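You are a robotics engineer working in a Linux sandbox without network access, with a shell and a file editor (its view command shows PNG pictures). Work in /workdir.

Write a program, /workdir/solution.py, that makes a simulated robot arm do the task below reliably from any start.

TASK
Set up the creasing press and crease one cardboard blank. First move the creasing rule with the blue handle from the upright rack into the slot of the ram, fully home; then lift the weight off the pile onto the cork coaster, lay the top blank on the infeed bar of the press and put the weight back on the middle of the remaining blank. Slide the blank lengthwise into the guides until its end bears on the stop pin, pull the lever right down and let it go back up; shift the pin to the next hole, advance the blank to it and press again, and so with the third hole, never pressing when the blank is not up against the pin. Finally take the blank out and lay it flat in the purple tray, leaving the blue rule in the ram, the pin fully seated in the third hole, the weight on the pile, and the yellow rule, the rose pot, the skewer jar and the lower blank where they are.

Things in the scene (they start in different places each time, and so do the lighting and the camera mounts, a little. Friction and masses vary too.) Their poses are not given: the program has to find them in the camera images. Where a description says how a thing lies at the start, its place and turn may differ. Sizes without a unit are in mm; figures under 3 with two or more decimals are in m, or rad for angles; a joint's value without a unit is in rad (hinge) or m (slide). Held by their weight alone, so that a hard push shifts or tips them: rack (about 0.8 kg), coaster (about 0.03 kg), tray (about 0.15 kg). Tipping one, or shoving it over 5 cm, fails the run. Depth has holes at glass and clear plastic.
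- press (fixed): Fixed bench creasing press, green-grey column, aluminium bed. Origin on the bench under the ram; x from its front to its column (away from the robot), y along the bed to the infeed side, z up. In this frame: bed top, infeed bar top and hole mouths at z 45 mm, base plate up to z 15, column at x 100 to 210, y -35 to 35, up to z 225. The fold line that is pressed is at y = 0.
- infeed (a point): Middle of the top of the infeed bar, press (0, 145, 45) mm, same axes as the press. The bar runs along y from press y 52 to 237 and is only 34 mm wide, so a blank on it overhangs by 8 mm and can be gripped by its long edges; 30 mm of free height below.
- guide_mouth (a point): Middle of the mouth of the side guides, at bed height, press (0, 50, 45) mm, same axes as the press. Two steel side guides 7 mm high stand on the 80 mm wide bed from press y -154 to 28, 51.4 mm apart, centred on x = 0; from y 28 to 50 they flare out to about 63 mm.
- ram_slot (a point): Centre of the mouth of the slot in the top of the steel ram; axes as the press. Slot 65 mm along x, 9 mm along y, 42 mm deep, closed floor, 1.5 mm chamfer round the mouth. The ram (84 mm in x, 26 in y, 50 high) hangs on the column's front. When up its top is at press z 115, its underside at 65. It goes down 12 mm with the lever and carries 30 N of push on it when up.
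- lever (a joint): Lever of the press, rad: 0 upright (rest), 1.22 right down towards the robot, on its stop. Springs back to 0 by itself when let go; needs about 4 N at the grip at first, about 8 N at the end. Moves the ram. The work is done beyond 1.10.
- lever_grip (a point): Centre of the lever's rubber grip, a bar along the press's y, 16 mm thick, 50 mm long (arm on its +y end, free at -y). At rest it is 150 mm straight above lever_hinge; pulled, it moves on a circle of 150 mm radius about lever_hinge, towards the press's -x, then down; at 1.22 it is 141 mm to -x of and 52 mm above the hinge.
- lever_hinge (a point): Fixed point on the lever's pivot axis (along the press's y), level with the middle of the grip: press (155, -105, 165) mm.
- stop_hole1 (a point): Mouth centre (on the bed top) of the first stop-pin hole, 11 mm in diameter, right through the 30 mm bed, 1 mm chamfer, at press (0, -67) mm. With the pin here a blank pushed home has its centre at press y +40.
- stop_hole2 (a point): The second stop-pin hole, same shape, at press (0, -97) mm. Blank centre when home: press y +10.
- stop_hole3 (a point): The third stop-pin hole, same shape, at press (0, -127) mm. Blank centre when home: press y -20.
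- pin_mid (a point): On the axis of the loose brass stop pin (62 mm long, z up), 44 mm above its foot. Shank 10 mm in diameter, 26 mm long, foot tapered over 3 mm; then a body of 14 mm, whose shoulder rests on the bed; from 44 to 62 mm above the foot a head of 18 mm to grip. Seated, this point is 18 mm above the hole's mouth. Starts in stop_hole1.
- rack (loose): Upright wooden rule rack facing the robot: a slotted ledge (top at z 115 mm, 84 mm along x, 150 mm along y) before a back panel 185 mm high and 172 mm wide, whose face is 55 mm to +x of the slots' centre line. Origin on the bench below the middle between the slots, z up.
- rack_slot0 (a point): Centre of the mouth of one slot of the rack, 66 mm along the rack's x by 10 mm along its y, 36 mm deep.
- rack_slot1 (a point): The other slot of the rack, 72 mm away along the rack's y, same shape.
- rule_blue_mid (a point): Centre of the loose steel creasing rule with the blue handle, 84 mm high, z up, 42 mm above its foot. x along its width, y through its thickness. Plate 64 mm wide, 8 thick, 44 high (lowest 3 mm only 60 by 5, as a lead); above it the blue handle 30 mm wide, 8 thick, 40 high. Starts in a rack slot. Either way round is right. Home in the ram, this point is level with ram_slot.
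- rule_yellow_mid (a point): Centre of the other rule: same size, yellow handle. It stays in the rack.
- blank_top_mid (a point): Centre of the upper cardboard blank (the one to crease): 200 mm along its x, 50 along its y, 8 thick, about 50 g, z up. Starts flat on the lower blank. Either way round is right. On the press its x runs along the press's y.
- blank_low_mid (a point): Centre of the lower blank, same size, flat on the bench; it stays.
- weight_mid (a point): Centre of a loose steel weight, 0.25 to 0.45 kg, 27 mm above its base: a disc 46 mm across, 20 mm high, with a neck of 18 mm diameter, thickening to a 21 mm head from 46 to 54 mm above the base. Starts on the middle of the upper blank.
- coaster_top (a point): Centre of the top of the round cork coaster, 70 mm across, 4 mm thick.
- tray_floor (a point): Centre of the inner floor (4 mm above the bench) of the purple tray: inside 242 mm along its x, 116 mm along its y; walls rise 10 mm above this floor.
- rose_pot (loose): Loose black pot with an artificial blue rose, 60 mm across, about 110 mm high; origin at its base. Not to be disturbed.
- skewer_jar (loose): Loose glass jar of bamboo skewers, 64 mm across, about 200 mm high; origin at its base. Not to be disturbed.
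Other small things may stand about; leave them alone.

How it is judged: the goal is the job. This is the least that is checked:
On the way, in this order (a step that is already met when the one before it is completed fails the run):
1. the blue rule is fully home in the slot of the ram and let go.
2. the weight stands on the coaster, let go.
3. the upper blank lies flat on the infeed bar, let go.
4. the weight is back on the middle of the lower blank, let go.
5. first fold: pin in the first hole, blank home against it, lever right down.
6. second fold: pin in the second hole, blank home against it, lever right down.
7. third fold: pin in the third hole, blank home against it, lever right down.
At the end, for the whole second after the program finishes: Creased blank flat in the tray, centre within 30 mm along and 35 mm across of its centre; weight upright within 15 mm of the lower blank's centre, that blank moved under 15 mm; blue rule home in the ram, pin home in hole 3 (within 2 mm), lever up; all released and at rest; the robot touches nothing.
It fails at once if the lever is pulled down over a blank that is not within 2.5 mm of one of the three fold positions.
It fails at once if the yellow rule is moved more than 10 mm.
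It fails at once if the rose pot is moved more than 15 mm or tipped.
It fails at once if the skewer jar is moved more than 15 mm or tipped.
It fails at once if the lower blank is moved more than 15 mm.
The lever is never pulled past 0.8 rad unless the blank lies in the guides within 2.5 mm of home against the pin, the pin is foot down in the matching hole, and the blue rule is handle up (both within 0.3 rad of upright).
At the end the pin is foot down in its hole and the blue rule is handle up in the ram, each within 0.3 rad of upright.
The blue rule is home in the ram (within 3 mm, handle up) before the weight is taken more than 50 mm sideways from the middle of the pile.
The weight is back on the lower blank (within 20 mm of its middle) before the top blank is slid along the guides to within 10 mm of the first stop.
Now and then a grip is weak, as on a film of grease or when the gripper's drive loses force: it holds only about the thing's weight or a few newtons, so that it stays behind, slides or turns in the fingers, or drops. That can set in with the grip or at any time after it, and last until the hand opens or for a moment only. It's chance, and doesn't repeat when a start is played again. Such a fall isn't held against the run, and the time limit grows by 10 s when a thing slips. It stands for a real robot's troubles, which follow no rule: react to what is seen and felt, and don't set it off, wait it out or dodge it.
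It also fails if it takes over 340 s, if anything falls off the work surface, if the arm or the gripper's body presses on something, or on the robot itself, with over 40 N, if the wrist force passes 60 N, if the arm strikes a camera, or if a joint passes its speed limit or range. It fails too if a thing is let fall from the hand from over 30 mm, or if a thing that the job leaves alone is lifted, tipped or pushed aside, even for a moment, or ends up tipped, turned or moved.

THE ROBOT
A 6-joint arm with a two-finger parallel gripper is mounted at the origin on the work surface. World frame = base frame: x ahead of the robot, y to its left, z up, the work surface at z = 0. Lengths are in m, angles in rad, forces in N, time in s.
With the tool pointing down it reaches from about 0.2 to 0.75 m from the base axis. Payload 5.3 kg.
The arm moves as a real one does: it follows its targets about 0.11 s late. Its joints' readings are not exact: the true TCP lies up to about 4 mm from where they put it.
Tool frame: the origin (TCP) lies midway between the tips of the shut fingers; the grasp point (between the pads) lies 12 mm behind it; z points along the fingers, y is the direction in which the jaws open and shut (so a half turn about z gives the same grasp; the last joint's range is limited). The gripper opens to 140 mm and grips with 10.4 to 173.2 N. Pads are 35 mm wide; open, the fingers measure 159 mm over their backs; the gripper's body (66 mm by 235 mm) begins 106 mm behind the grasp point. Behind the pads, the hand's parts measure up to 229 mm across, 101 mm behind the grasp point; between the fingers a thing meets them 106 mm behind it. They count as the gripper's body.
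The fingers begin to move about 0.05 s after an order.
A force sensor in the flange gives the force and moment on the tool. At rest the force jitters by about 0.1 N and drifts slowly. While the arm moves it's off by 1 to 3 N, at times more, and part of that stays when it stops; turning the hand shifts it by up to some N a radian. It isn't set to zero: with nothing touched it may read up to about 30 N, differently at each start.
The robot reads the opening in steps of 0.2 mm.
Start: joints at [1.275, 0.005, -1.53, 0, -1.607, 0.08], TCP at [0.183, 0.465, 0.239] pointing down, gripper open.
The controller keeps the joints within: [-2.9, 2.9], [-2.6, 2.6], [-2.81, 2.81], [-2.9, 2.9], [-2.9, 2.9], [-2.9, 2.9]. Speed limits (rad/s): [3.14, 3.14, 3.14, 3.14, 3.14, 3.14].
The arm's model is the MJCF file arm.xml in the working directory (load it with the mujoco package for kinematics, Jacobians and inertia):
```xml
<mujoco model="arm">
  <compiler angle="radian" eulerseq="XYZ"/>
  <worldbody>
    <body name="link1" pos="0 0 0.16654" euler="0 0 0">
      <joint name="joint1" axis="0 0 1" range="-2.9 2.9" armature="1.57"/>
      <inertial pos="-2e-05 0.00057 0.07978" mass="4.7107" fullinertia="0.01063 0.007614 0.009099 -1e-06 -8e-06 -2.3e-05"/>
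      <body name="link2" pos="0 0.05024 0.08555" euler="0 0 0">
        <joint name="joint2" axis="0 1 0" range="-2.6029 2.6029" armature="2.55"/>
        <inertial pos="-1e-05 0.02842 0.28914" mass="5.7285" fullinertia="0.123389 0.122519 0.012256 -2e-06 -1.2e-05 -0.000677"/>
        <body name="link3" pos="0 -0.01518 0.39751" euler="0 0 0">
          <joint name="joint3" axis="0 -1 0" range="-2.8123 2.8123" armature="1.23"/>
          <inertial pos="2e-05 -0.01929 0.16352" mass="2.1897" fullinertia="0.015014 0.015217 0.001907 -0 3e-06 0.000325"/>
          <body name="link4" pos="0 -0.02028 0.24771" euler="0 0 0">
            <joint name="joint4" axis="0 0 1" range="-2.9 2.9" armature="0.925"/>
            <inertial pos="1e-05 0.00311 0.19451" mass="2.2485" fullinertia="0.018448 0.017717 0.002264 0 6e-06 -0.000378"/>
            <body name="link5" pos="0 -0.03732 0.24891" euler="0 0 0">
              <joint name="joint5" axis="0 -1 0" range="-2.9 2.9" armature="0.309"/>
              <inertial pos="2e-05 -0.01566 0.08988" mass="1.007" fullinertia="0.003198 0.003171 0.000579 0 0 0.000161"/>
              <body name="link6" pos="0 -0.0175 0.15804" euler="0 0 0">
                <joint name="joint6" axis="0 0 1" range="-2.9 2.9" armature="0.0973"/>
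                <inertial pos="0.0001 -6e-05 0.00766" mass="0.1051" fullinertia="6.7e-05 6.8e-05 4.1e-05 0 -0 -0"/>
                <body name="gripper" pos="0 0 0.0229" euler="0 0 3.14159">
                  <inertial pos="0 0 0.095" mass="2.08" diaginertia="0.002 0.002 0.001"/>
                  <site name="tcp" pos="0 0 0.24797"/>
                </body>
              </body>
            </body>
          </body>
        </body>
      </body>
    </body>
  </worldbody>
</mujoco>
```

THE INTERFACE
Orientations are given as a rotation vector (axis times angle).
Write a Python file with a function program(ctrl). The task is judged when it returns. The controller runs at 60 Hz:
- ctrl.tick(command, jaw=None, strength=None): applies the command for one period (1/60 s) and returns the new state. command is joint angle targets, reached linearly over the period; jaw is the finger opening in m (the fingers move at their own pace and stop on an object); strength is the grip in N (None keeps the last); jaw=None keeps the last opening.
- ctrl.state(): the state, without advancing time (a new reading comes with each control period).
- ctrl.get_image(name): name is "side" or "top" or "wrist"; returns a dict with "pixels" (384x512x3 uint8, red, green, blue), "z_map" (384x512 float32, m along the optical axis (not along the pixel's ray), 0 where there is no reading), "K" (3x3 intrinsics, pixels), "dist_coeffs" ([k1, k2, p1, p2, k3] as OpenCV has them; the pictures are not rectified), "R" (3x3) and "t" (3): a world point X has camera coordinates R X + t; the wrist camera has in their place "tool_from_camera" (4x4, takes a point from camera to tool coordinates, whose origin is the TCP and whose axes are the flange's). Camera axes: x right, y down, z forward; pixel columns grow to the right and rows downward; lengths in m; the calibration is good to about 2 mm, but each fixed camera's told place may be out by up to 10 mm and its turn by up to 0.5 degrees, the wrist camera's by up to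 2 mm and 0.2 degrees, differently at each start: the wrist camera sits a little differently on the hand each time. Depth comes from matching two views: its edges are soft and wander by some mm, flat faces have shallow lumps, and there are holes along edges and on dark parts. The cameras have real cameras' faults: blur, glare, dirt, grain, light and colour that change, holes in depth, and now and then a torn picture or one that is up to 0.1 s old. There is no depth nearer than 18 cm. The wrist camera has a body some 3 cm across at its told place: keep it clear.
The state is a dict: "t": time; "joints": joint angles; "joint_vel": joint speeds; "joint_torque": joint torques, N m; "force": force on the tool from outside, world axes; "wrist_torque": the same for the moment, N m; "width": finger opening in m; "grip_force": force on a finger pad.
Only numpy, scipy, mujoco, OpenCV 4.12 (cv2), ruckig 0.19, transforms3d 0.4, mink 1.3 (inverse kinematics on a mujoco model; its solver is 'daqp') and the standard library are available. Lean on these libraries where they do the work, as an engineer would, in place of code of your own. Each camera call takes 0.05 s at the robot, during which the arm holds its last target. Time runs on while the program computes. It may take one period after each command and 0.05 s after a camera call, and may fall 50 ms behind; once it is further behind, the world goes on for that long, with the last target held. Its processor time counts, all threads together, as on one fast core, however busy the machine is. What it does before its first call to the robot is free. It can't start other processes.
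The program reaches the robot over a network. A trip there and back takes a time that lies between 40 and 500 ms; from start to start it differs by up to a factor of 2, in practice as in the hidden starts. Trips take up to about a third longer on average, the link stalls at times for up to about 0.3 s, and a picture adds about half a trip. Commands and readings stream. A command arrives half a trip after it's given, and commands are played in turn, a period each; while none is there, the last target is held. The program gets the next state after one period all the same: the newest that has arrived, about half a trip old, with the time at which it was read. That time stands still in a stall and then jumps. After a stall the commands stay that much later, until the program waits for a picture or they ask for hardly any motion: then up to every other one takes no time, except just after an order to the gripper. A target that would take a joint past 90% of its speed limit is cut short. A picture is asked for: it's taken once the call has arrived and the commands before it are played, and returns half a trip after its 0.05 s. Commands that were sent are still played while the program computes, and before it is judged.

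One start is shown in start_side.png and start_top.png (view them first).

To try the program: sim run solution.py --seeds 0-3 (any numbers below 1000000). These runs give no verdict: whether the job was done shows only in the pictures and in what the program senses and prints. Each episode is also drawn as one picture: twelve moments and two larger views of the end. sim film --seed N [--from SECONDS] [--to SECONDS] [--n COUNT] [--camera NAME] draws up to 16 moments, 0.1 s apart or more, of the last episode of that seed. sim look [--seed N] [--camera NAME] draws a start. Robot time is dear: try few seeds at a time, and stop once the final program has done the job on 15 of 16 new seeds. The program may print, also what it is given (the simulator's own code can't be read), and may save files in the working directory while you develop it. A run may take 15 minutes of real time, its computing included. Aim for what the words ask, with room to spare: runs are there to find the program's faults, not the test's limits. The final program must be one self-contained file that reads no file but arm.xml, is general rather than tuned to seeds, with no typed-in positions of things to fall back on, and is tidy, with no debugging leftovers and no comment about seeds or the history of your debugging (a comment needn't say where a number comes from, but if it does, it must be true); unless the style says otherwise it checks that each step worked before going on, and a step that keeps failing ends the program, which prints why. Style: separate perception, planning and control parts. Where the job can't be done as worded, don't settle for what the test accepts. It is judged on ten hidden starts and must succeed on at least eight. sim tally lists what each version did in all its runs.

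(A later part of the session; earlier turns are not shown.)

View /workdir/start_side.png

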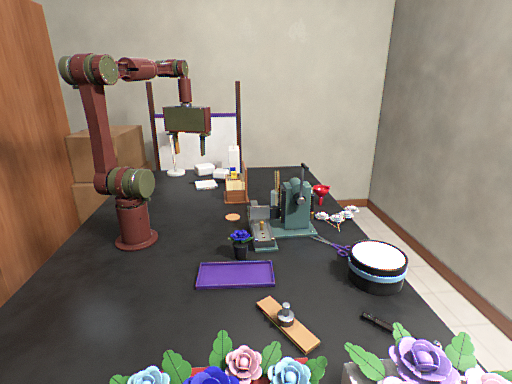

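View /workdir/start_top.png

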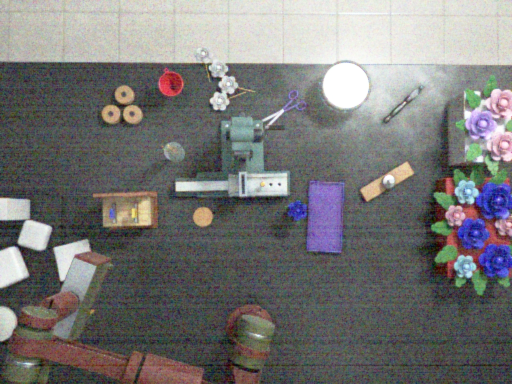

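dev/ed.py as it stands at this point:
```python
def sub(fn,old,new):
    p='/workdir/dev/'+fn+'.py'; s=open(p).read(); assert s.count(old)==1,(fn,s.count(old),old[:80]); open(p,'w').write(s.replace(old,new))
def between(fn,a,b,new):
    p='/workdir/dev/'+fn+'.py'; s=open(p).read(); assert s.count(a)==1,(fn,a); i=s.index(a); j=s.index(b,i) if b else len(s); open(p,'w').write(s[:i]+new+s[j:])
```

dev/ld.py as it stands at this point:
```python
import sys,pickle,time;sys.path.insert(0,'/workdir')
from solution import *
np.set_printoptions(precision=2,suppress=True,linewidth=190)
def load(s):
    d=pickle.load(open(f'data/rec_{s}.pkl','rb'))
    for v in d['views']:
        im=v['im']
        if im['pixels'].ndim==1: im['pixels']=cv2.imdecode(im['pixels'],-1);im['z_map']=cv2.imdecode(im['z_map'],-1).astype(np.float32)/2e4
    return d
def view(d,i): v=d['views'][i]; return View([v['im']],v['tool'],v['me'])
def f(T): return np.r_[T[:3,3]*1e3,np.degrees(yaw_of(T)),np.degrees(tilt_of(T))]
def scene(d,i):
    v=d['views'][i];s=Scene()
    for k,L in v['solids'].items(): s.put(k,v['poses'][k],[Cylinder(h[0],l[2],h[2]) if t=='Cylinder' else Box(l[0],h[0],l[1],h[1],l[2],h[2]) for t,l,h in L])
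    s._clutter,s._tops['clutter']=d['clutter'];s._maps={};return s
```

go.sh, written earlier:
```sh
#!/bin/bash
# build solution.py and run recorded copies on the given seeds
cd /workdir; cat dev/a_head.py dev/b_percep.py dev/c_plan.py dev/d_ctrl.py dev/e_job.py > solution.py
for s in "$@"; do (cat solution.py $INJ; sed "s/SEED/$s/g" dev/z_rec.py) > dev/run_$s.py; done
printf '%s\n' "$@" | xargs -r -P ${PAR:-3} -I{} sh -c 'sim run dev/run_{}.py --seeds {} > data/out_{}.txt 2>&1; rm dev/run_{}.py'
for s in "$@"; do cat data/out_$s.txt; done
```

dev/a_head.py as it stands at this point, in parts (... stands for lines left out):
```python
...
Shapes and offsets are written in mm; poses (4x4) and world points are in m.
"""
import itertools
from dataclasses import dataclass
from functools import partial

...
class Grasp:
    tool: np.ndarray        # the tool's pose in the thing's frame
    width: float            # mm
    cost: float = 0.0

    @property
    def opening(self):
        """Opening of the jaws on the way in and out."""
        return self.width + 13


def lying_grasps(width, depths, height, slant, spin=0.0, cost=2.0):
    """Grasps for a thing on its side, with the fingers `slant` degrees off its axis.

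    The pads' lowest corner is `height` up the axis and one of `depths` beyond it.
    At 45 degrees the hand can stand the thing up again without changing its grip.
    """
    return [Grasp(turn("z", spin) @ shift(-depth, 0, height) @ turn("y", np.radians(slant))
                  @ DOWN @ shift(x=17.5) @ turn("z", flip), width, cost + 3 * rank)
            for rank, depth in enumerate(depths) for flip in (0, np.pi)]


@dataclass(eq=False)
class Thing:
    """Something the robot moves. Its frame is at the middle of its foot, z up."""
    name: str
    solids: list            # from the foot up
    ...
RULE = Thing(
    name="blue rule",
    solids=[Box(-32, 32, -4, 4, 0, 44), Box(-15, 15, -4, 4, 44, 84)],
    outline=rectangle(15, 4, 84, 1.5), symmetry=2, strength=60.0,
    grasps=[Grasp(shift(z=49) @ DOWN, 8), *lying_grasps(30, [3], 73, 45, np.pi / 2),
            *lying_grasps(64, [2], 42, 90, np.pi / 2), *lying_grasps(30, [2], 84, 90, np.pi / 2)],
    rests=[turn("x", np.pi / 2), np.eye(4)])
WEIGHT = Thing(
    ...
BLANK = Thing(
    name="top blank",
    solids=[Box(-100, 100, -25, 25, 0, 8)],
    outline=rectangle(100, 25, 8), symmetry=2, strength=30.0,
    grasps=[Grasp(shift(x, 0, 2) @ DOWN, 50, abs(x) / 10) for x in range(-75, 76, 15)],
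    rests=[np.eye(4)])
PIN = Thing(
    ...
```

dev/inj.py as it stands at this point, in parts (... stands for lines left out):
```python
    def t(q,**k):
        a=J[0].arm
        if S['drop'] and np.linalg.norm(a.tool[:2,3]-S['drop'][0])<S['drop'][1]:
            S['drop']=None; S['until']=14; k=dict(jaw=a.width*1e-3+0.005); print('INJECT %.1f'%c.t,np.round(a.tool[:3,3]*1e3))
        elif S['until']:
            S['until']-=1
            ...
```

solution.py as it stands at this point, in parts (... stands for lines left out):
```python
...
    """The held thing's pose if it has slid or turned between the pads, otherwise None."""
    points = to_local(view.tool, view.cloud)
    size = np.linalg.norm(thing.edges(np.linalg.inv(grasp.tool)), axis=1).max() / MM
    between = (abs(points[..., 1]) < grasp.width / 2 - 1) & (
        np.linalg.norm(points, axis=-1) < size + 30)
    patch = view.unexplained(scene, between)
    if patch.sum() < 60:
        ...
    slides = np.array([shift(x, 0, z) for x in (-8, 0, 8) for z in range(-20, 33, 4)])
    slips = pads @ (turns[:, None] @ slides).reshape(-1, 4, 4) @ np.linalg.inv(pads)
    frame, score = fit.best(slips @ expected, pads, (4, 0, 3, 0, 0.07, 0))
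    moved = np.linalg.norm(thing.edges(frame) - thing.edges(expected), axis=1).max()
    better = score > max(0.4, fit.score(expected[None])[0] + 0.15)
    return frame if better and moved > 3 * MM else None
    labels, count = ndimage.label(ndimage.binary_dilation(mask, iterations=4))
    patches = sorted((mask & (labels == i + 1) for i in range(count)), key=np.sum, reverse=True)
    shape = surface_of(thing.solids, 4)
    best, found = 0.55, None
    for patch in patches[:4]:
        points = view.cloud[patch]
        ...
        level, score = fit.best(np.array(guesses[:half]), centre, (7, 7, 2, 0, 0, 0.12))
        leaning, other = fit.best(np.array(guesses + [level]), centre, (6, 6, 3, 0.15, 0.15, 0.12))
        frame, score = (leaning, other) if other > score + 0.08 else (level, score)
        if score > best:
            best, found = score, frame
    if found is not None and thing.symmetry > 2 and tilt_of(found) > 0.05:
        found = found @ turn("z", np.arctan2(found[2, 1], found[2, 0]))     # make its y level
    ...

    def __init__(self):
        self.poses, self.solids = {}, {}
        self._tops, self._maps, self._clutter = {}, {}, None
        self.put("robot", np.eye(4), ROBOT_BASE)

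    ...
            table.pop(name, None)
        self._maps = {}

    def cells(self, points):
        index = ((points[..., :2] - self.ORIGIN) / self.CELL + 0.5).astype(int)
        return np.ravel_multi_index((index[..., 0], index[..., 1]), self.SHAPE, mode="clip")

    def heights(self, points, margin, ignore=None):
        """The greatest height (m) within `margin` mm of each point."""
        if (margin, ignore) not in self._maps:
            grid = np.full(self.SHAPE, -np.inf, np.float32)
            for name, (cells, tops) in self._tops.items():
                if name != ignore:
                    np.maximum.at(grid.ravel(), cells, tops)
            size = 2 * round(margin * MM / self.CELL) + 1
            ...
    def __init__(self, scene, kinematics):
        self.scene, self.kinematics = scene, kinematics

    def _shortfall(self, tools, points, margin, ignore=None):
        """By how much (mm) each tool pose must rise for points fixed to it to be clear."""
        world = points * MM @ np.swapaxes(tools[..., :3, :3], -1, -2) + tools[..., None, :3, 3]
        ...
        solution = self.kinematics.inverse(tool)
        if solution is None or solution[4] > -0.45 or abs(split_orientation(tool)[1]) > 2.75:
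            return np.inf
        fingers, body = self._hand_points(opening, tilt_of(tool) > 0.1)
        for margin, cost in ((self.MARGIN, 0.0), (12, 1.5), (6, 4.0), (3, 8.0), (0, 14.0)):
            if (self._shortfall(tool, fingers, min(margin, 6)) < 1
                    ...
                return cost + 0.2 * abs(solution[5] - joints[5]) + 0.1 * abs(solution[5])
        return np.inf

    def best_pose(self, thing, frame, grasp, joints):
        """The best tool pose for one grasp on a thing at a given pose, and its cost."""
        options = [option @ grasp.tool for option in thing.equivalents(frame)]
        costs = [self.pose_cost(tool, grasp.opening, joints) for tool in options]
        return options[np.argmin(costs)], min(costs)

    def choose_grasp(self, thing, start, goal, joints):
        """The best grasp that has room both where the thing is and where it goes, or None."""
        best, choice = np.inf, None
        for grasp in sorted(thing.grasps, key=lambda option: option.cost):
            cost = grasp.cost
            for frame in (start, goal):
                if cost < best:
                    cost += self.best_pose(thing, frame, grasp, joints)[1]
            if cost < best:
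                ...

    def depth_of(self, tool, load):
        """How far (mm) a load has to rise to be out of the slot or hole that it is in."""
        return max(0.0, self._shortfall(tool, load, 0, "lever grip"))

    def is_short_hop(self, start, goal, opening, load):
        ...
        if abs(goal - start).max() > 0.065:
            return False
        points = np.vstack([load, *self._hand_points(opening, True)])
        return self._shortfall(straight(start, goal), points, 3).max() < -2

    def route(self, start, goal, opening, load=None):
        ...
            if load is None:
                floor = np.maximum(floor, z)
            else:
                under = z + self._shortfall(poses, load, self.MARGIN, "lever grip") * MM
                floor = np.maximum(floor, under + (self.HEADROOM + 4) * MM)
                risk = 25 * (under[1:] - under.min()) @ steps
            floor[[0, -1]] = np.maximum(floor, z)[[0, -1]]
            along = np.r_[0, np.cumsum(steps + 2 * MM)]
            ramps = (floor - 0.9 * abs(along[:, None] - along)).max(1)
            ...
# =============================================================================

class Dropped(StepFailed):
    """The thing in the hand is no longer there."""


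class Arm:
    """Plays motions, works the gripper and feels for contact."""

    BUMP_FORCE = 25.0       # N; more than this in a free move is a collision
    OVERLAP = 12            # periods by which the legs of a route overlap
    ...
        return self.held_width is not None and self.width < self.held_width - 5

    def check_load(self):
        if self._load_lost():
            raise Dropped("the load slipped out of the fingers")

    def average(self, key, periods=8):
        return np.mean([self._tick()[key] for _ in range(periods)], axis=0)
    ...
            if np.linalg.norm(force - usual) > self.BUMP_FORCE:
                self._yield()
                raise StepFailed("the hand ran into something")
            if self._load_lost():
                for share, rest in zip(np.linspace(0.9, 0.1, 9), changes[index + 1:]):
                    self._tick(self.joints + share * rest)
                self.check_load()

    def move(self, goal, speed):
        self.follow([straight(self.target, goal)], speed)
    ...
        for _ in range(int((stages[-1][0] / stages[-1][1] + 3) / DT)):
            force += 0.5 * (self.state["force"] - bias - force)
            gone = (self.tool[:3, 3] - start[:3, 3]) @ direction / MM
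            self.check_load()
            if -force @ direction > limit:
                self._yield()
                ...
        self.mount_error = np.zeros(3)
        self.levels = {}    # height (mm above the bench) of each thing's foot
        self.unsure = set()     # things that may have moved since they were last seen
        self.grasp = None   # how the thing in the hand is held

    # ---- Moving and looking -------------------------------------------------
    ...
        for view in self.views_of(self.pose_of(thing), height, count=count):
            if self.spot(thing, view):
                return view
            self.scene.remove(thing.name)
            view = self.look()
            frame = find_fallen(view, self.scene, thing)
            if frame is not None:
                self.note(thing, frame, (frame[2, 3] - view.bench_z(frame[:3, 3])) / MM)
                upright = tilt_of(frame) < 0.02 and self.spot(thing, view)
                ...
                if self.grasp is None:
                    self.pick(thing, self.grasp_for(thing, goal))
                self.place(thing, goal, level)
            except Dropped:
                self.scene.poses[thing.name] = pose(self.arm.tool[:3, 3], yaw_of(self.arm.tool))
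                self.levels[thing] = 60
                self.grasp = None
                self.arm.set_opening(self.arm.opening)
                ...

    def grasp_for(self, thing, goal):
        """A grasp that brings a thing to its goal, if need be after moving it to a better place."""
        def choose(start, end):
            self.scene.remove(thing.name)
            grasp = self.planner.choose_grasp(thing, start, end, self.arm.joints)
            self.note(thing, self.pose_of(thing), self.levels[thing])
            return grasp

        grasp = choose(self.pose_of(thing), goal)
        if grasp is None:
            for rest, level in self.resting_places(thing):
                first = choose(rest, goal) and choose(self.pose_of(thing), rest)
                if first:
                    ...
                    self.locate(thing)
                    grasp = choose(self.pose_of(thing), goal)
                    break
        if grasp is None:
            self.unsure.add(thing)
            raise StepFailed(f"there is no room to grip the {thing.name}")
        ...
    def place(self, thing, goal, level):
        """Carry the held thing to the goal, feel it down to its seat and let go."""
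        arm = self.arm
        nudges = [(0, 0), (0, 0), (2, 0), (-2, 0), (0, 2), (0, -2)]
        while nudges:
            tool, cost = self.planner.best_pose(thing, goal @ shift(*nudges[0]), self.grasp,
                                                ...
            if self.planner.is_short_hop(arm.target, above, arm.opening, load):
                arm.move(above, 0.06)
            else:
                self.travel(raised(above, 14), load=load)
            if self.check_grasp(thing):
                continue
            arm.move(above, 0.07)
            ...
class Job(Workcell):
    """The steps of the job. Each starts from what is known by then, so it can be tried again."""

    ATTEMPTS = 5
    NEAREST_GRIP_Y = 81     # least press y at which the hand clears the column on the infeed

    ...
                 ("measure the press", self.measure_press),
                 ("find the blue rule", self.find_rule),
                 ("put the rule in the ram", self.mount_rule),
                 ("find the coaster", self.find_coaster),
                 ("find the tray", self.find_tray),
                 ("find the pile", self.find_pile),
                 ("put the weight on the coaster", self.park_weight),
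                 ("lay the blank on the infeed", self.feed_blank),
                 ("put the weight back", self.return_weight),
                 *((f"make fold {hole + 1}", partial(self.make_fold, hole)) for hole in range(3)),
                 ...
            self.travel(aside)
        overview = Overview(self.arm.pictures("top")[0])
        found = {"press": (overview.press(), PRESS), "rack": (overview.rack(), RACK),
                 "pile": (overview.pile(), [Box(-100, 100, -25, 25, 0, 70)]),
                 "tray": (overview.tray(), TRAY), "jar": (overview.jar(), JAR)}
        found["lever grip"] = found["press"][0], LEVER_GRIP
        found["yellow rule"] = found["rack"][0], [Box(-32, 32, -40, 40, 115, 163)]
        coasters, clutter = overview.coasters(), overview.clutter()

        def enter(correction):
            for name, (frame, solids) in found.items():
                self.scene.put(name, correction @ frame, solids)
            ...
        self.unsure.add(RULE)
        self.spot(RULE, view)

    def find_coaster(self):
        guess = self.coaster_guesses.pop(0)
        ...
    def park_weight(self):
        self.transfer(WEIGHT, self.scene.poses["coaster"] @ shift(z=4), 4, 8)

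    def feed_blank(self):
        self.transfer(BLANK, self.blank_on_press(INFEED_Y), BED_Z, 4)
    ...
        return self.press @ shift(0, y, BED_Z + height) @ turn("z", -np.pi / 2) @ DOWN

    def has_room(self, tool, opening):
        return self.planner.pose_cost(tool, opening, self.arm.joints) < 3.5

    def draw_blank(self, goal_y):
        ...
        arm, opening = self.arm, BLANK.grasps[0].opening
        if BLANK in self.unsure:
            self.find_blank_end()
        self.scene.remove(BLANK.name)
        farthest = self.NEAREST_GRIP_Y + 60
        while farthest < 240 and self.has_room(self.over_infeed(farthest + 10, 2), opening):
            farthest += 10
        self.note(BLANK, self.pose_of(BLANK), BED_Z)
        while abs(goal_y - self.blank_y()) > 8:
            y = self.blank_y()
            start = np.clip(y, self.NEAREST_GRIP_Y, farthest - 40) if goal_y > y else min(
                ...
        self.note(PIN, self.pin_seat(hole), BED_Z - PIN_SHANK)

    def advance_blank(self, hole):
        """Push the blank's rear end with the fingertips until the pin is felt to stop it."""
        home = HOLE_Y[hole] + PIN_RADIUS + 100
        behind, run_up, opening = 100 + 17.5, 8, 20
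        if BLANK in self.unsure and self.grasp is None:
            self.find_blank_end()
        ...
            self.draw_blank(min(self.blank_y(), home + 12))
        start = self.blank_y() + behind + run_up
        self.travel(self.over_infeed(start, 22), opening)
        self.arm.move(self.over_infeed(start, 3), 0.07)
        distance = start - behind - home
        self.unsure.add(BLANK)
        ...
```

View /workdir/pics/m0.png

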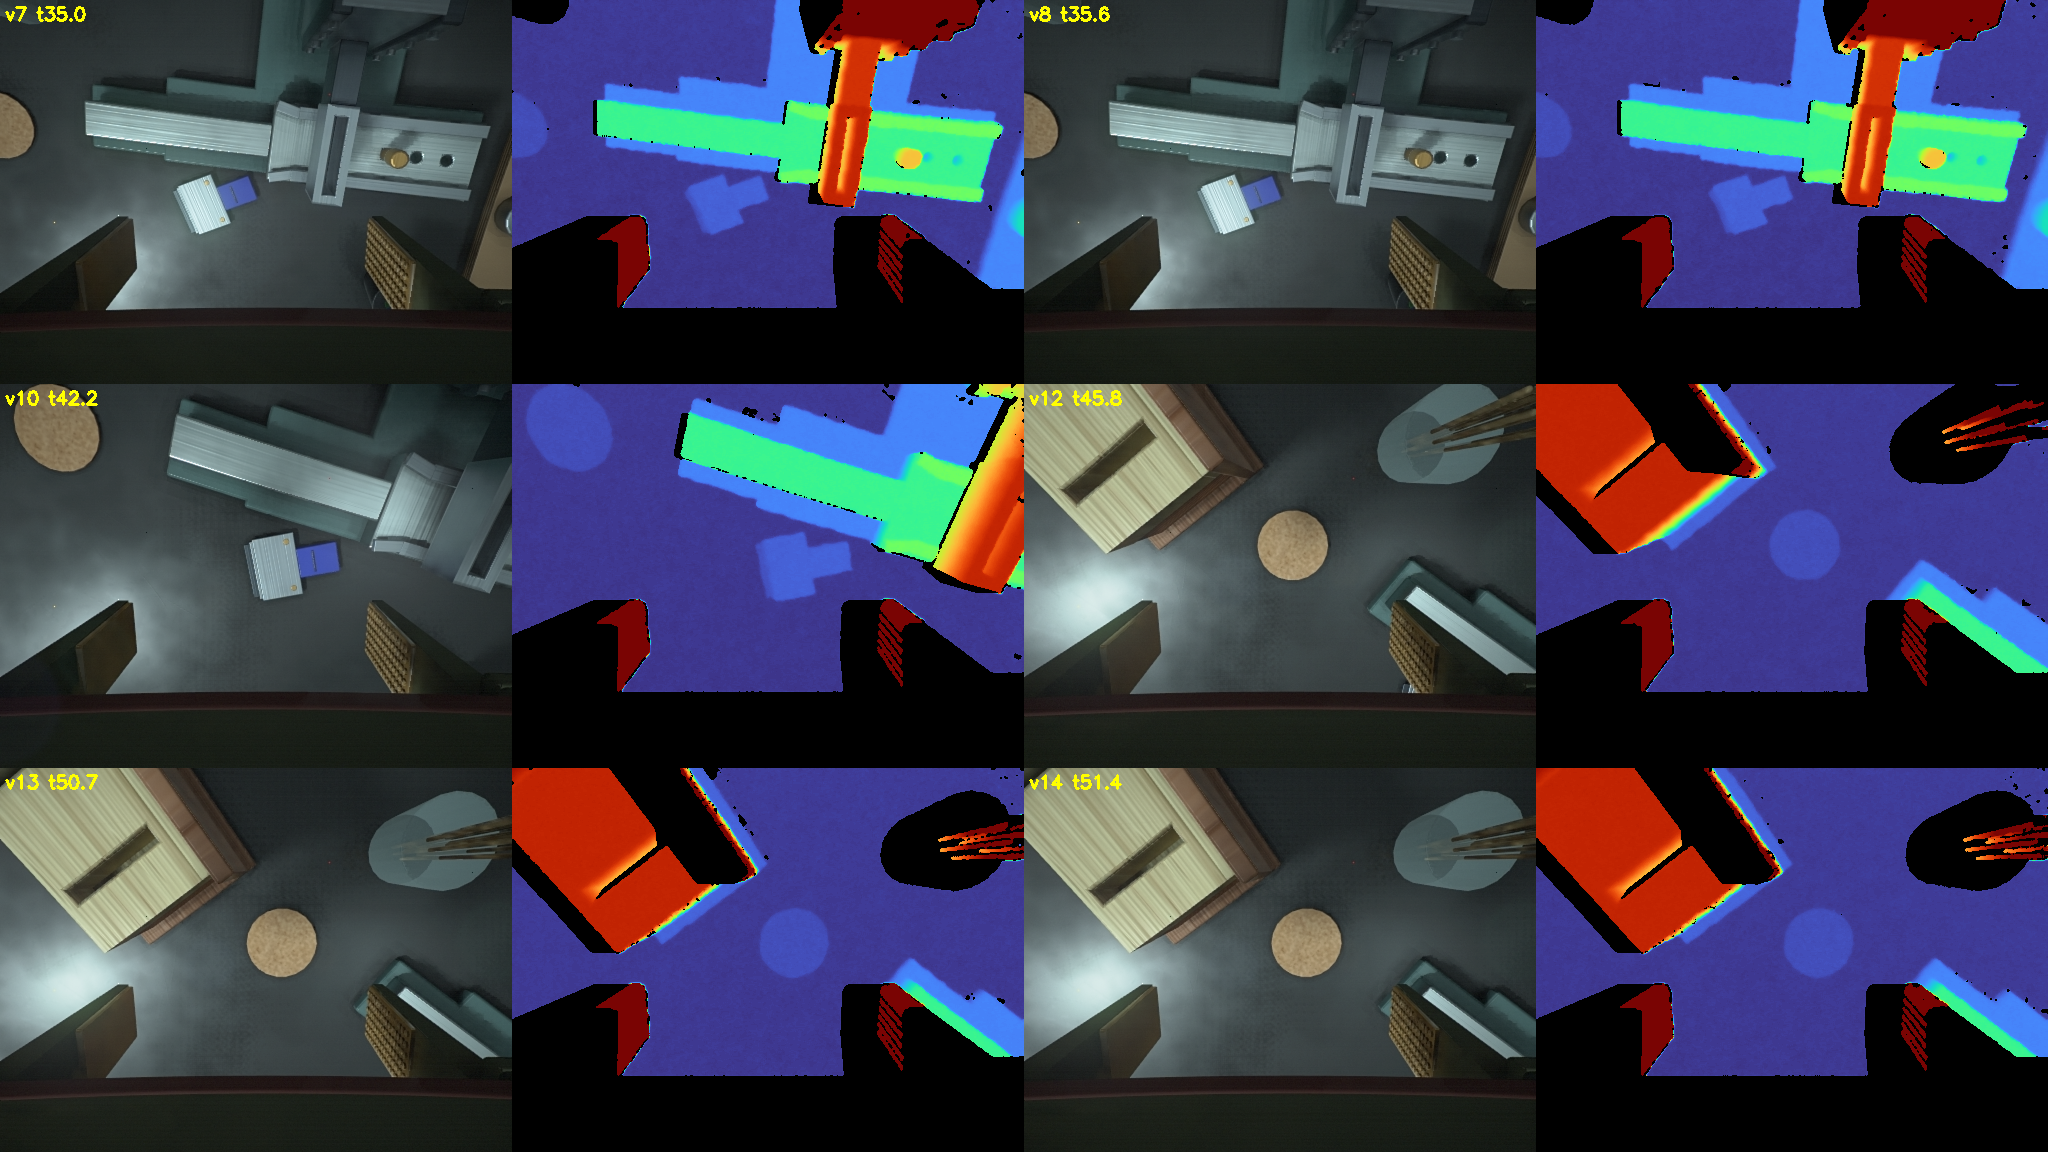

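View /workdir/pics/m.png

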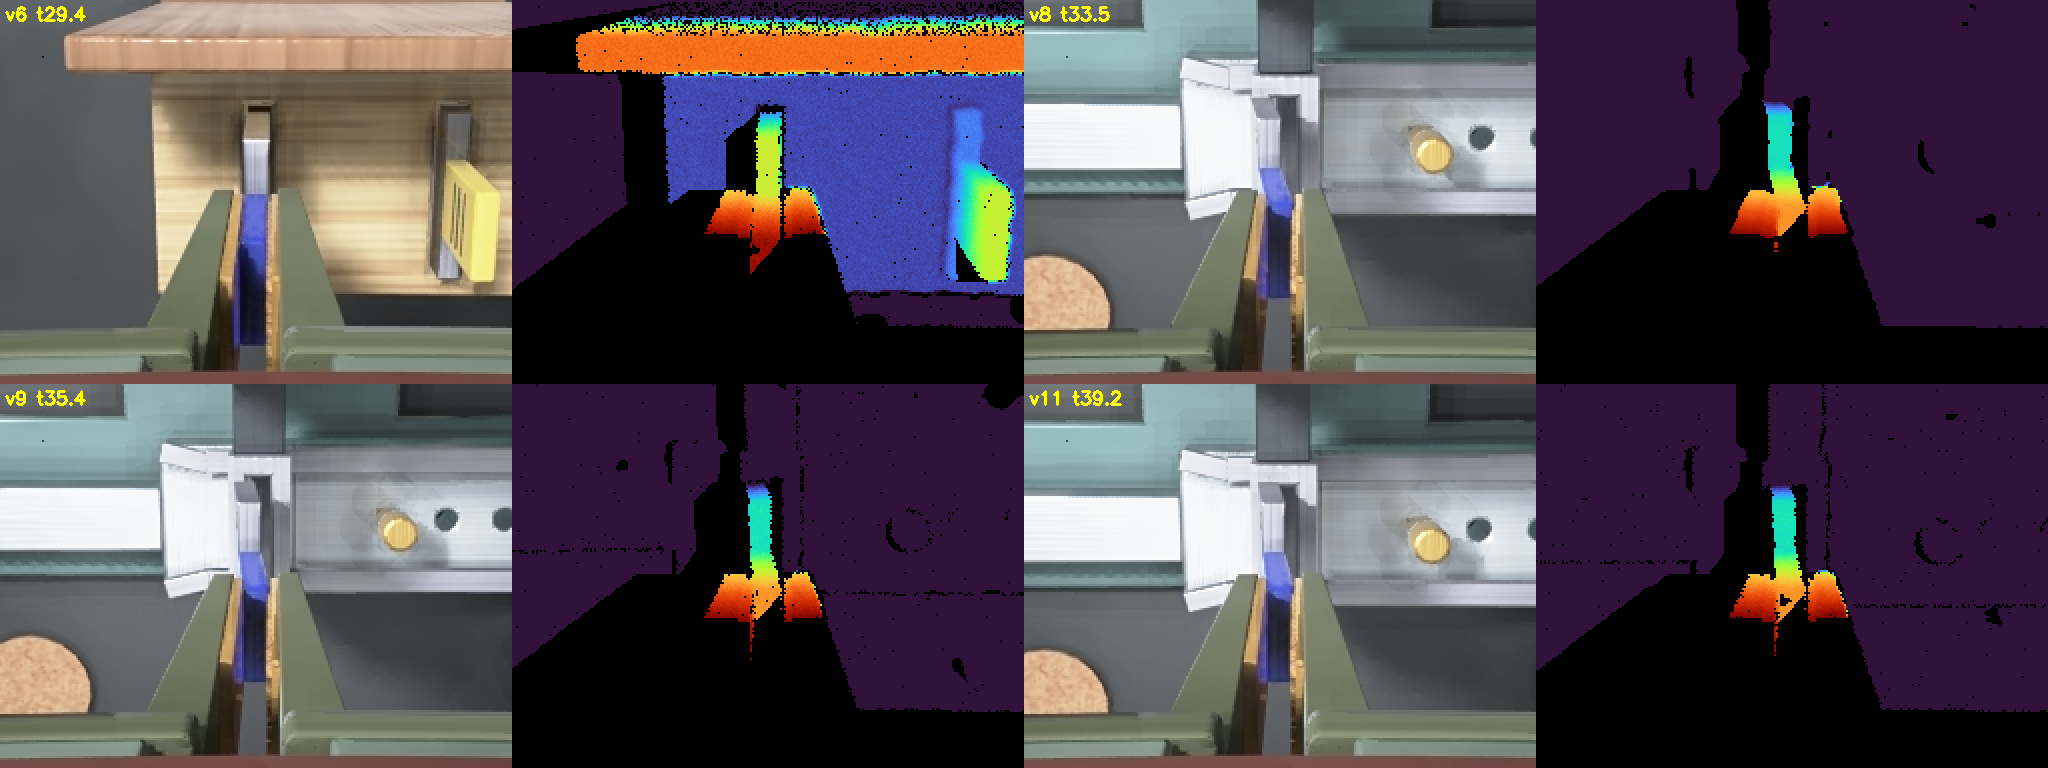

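```bash
cd /workdir; grep -c 'slack' dev/a_head.py; cat > dev/e2.py <<'E'
from ed import *
sub('a_head','''    cost: float = 0.0

    @property
    def opening(self):
        """Opening of the jaws on the way in and out."""
        return self.width + 13
''','''    cost: float = 0.0
    slack: float = 13.0     # mm by which the jaws are wider on the way in and out

    @property
    def opening(self):
        return self.width + self.slack
''')
between('a_head','''    return [Grasp(turn("z", spin)''','''

@dataclass(eq''','''    return [grasp for rank, depth in enumerate(depths) for grasp in variants(
        turn("z", spin) @ shift(-depth, 0, height) @ turn("y", np.radians(slant))
        @ DOWN @ shift(x=17.5), width, 2 + 3 * rank)]
''')
sub('a_head','def lying_grasps(width, depths, height, slant, spin=0.0, cost=2.0):','''def variants(tool, width, cost):
    """A grasp with the camera on either side, and with less slack for tight places."""
    return [Grasp(tool @ turn("z", flip), width, cost + extra, slack)
            for flip in (0, np.pi) for extra, slack in ((0, 13), (5, 5))]


def lying_grasps(width, depths, height, slant, spin=0.0):''')
sub('a_head','''*lying_grasps(30, [2], 84, 90, np.pi / 2)],''','''*lying_grasps(30, [2], 84, 90, np.pi / 2),
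            *variants(shift(-36, 2, 22) @ turn("x", -np.pi / 2), 44, 6),        # by a shoulder
            *variants(shift(36, 2, 22) @ turn("x", -np.pi / 2), 44, 6)],''')
sub('a_head','''    grasps=[Grasp(shift(x, 0, 2) @ DOWN, 50, abs(x) / 10) for x in range(-75, 76, 15)],''','''    grasps=[Grasp(shift(x, 0, 2) @ DOWN, 50, abs(x) / 8 + extra, slack)
            for x in range(-90, 91, 15) for extra, slack in ((0, 13), (5, 5))],''')
sub('a_head','symmetry=2, strength=30.0','symmetry=2, strength=40.0')
sub('a_head','symmetry=2, strength=60.0','symmetry=2, strength=80.0')

sub('b_percep','''    between = (abs(points[..., 1]) < grasp.width / 2 - 1) & (
        np.linalg.norm(points, axis=-1) < size + 30)''','''    half_width = grasp.width / 2 - 1 + 0.25 * np.clip(points[..., 2] - 3, 0, 40)
    between = (abs(points[..., 1]) < half_width) & (np.linalg.norm(points, axis=-1) < size + 30)''')
sub('b_percep','''    moved = np.linalg.norm(thing.edges(frame)''','''    skew, other = fit.best(frame[None], view.tool @ shift(z=-4), (1, 0, 1, 0.08, 0.02, 0))
    if other > score + 0.06:
        frame, score = skew, other
    moved = np.linalg.norm(thing.edges(frame)''')
sub('b_percep','''        if score > best:
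''','''        corners = thing.edges(frame)
        if score > best and (corners[:, 2] - view.bench_z(corners)).min() > -2.5 * MM:
''')
sub('b_percep','best, found = 0.55, None','best, found = 0.5, None')

sub('c_plan','def heights(self, points, margin, ignore=None)','def heights(self, points, margin, ignore=())')
sub('c_plan','if name != ignore:','if name not in ignore:')
sub('c_plan','points, margin, ignore=None):\n        """By','points, margin, ignore=()):\n        """By')
sub('c_plan','self._shortfall(tool, load, 0, "lever grip")','self._shortfall(tool, load, 0, ("lever grip", BLANK.name))')
sub('c_plan','''        return self._shortfall(straight(start, goal), points, 3).max() < -2''','''        return self._shortfall(straight(start, goal), points, 3, (BLANK.name,)).max() < -2''')
sub('c_plan','''self.MARGIN, "lever grip") * MM''','''self.MARGIN, ("lever grip",)) * MM''')
sub('c_plan','''                risk = 25 * (under[1:] - under.min()) @ steps
''','''                crowded = self.scene.heights(poses[1:, :3, 3], 75) > 5 * MM
                risk = (25 * (under[1:] - under.min()) + 1.5 * crowded) @ steps
''')
sub('c_plan','''    def choose_grasp(self, thing, start, goal, joints):
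        """The best grasp that has room both where the thing is and where it goes, or None."""''','''    def choose_grasp(self, thing, frames, joints):
        """The best grasp that has room at each of the thing's given poses, or None."""''')
sub('c_plan','for frame in (start, goal):\n                if cost','for frame in frames:\n                if cost')

sub('d_ctrl','''    """The thing in the hand is no longer there."""
''','''    """The thing in the hand is no longer there."""

    def __init__(self, tool):
        super().__init__("the load slipped out of the fingers")
        self.position = tool[:3, 3]
''')
sub('d_ctrl','raise Dropped("the load slipped out of the fingers")','raise Dropped(self.tool)')
sub('d_ctrl','''            if self._load_lost():
                for share''','''            if self._load_lost():
                dropped = Dropped(self.tool)
                for share''')
sub('d_ctrl','''rest)
                self.check_load()''','''rest)
                raise dropped''')

between('e_job','''            except Dropped:''','''                self.grasp = None''','''            except Dropped as dropped:
                if np.linalg.norm(dropped.position[:2] - self.pose_of(thing)[:2, 3]) > 10 * MM:
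                    self.scene.poses[thing.name] = pose(dropped.position)
                    self.levels[thing] = BED_Z
''')
between('e_job','''        def choose(start, end):''','''        if grasp is None:
            self.unsure''','''        def choose(*frames):
            with self.scene.without(thing.name):
                return self.planner.choose_grasp(thing, frames, self.arm.joints)

        grasp = choose(self.pose_of(thing), goal)
        if grasp is None and choose(self.pose_of(thing)):
            for rest, level in self.resting_places(thing):
                first = choose(rest, goal) and choose(self.pose_of(thing), rest)
                if first:
                    self.pick(thing, first)
                    self.place(thing, rest, level)
                    self.locate(thing)
                    grasp = choose(self.pose_of(thing), goal)
                    break
''')
sub('e_job','''        self.scene.remove(thing.name)
        tool, _ = self.planner.best_pose(thing, frame, grasp, arm.joints)
        self.note(thing, frame, self.levels[thing])
''','''        with self.scene.without(thing.name):
            tool, _ = self.planner.best_pose(thing, frame, grasp, arm.joints)
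''')
sub('e_job','''        self.scene.remove(BLANK.name)
        farthest''','''        farthest''')
sub('e_job','''        self.note(BLANK, self.pose_of(BLANK), BED_Z)
''','')
sub('e_job','''        return self.planner.pose_cost(tool, opening, self.arm.joints) < 3.5''','''        with self.scene.without(BLANK.name):
            return self.planner.crowding(tool, opening) < 2''')
between('c_plan','''        fingers, body = self._hand_points(opening, tilt_of(tool) > 0.1)''','''    def best_pose''','''        turning = 0.2 * abs(solution[5] - joints[5]) + 0.1 * abs(solution[5])
        return self.crowding(tool, opening) + turning

    def crowding(self, tool, opening):
        """A cost that grows as the room around the hand shrinks; infinite if it would touch."""
        fingers, body = self._hand_points(opening, tilt_of(tool) > 0.1)
        for margin, cost in ((self.MARGIN, 0.0), (12, 1.5), (6, 4.0), (3, 8.0), (0, 14.0)):
            if (self._shortfall(tool, fingers, min(margin, 6)) < 1
                    and self._shortfall(tool, body, margin) < -margin):
                return cost
        return np.inf

''')
between('c_plan','''    def cells(self''','''    def cells(self''','''    @contextmanager
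    def without(self, name):
        """Leave a thing out of the height maps for a while."""
        self._hidden = (name,)
        try:
            yield
        finally:
            self._hidden = ()

''')
sub('c_plan','self._tops, self._maps, self._clutter = {}, {}, None','self._tops, self._maps, self._hidden, self._clutter = {}, {}, (), None')
sub('c_plan','''        if (margin, ignore) not in self._maps:''','''        ignore += self._hidden
        if (margin, ignore) not in self._maps:''')
sub('a_head','from dataclasses','from contextlib import contextmanager\nfrom dataclasses')
sub('e_job','''        coasters, clutter = overview.coasters(), overview.clutter()
''','''        coasters, clutter = overview.coasters(), overview.clutter()
        found["coaster"] = coasters[0], COASTER
''')
sub('e_job','''"pile": (overview.pile(), [Box(-100, 100, -25, 25, 0, 70)]),''','''"pile": (overview.pile(), [Box(-105, 105, -30, 30, 0, 70)]),''')
sub('e_job','ATTEMPTS = 5','ATTEMPTS = 6')
sub('e_job','nudges = [(0, 0), (0, 0), (2, 0), (-2, 0), (0, 2), (0, -2)]','nudges = [(0, 0), (0, 0), (0, 3), (0, -3), (3, 0), (-3, 0)]')
sub('e_job','''                self.travel(raised(above, 14), load=load)
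''','''                sag = 20 if thing is RULE else 0    # the rule can slide this far and still be held
                self.travel(raised(above, 14 + sag), load=np.vstack([load, load + (0, 0, sag)]))
''')
sub('e_job','''        """Push the blank's rear end with the fingertips until the pin is felt to stop it."""''','''        """Push the blank's rear end, fingers astride the bar, until the pin is felt to stop it."""''')
sub('e_job','100 + 17.5, 8, 20','100 + 17.5, 8, 39')
sub('e_job','self.over_infeed(start, 3), 0.07','self.over_infeed(start, 2), 0.07')
E
python dev/e2.py; dev/go.sh
cat > dev/t6.py <<'E'
from ld import *
d=load(3);i=8;v=view(d,i);t=time.process_time();F=pose_in_hand(v,scene(d,i),RULE,RULE.grasps[0]);print(np.linalg.inv(v.tool)@F*[1,1,1,1e3],time.process_time()-t,d['views'][i]['width'])
d=load(1);i=8;v=view(d,i);s=scene(d,i);F=find_fallen(v,s,RULE);k=Kinematics();p=Planner(s,k);q=k.inverse(v.tool)
t=time.process_time();g=p.choose_grasp(RULE,[F],q);print(g,time.process_time()-t)
t=time.process_time();s.heights(np.zeros((1,3)),75);print(time.process_time()-t)
E
python dev/t6.py
cat > data/plan.txt <<'E'
{1:dict(drops=[('blue rule',1,0.5)],stop='find_coaster'),
 3:dict(drops=[('blue rule',1,0.8)],stop='find_coaster'),
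 7:dict(drops=[('blue rule',1,0.3),('weight',1,0.4),('weight',2,0.5)],stop='feed_blank',wide=0.03),
 6:dict(drops=[('stop pin',1,0.15),('top blank',2,0.05)],wide=0.03)}
E
sed -i "s/a.width\*1e-3+0.005/a.width*1e-3+plan.get('wide',0.003)/; s/S\['until'\]=14/S['until']=24/" dev/inj.py
time INJ=dev/inj.py PAR=4 dev/go.sh 1 3 7 6
```

```text
0
[[   1.     -0.      0.      1.09]
 [  -0.     -0.99    0.13  -10.25]
 [   0.     -0.13   -0.99   72.71]
 [   0.      0.      0.   1000.  ]] 1.121352442 7.881000000000001
Grasp(tool=array([[-1.  , -0.  ,  0.  ,  0.04],
       [ 0.  , -0.  ,  1.  ,  0.  ],
       [-0.  ,  1.  ,  0.  ,  0.02],
       [ 0.  ,  0.  ,  0.  ,  1.  ]]), width=44, cost=6, slack=13) 0.08765905599999968
0.043280183999999444
seed 1: ran (65.72 s, 4.42 s of it while the program computed)
  peaks (forces smoothed over 0.04 s; joint_speed as a share of its limit): {'wrist_N': 14.18, 'joint_speed': 0.67}
  printed:
    30 s: could not put the rule in the ram: the load slipped out of the fingers
    INJECT 38.7 [383. 151.  92.]
    40 s: could not put the rule in the ram: the load slipped out of the fingers
    52 s: the blue rule has moved 18 mm in the hand
    test over
seed 1 drawn, picture: /workdir/pics/film_31_1.png
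1 run
seed 3: ran (53.76 s, 9.55 s of it while the program computed)
  peaks (forces smoothed over 0.04 s; joint_speed as a share of its limit): {'wrist_N': 12.34, 'joint_speed': 0.63}
  printed:
    INJECT 31.9 [522.  59. 195.]
    34 s: could not put the rule in the ram: the load slipped out of the fingers
    36 s: could not put the rule in the ram: the blue rule is too far off to be measured from here
    40 s: could not put the rule in the ram: there is no room to grip the blue rule
    44 s: could not put the rule in the ram: there is no room to grip the blue rule
    47 s: could not put the rule in the ram: there is no room to grip the blue rule
    51 s: could not put the rule in the ram: there is no room to grip the blue rule
    Stopped: failed 6 times to put the rule in the ram.
seed 3 drawn, picture: /workdir/pics/film_30_3.png
1 run
seed 7: ran (149.17 s, 3.9 s of it while the program computed)
  peaks (forces smoothed over 0.04 s; joint_speed as a share of its limit): {'wrist_N': 21.71, 'joint_speed': 0.66}
  printed:
    INJECT 30.4 [449. 226. 166.]
    32 s: could not put the rule in the ram: the load slipped out of the fingers
    34 s: could not put the rule in the ram: the blue rule is too far off to be measured from here
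    71 s: could not put the rule in the ram: the blue rule does not go down into its place
    96 s: could not put the rule in the ram: the blue rule does not go down into its place
    122 s: could not put the rule in the ram: the blue rule does not go down into its place
    147 s: could not put the rule in the ram: the blue rule does not go down into its place
    Stopped: failed 6 times to put the rule in the ram.
seed 7 drawn, picture: /workdir/pics/film_32_7.png
1 run
seed 6: ran (246.0 s, 6.6 s of it while the program computed)
  peaks (forces smoothed over 0.04 s; joint_speed as a share of its limit): {'wrist_N': 19.33, 'joint_speed': 0.64}
  printed:
    INJECT 130.2 [530. -92.  91.]
    132 s: could not make fold 2: the load slipped out of the fingers
    INJECT 225.5 [516.  90. 185.]
    227 s: could not lay the blank in the tray: the load slipped out of the fingers
    Job done after 244 s.
seed 6 drawn, picture: /workdir/pics/film_33_6.png
1 run

real	7m37.548s
user	0m0.215s
sys	0m0.049s
```

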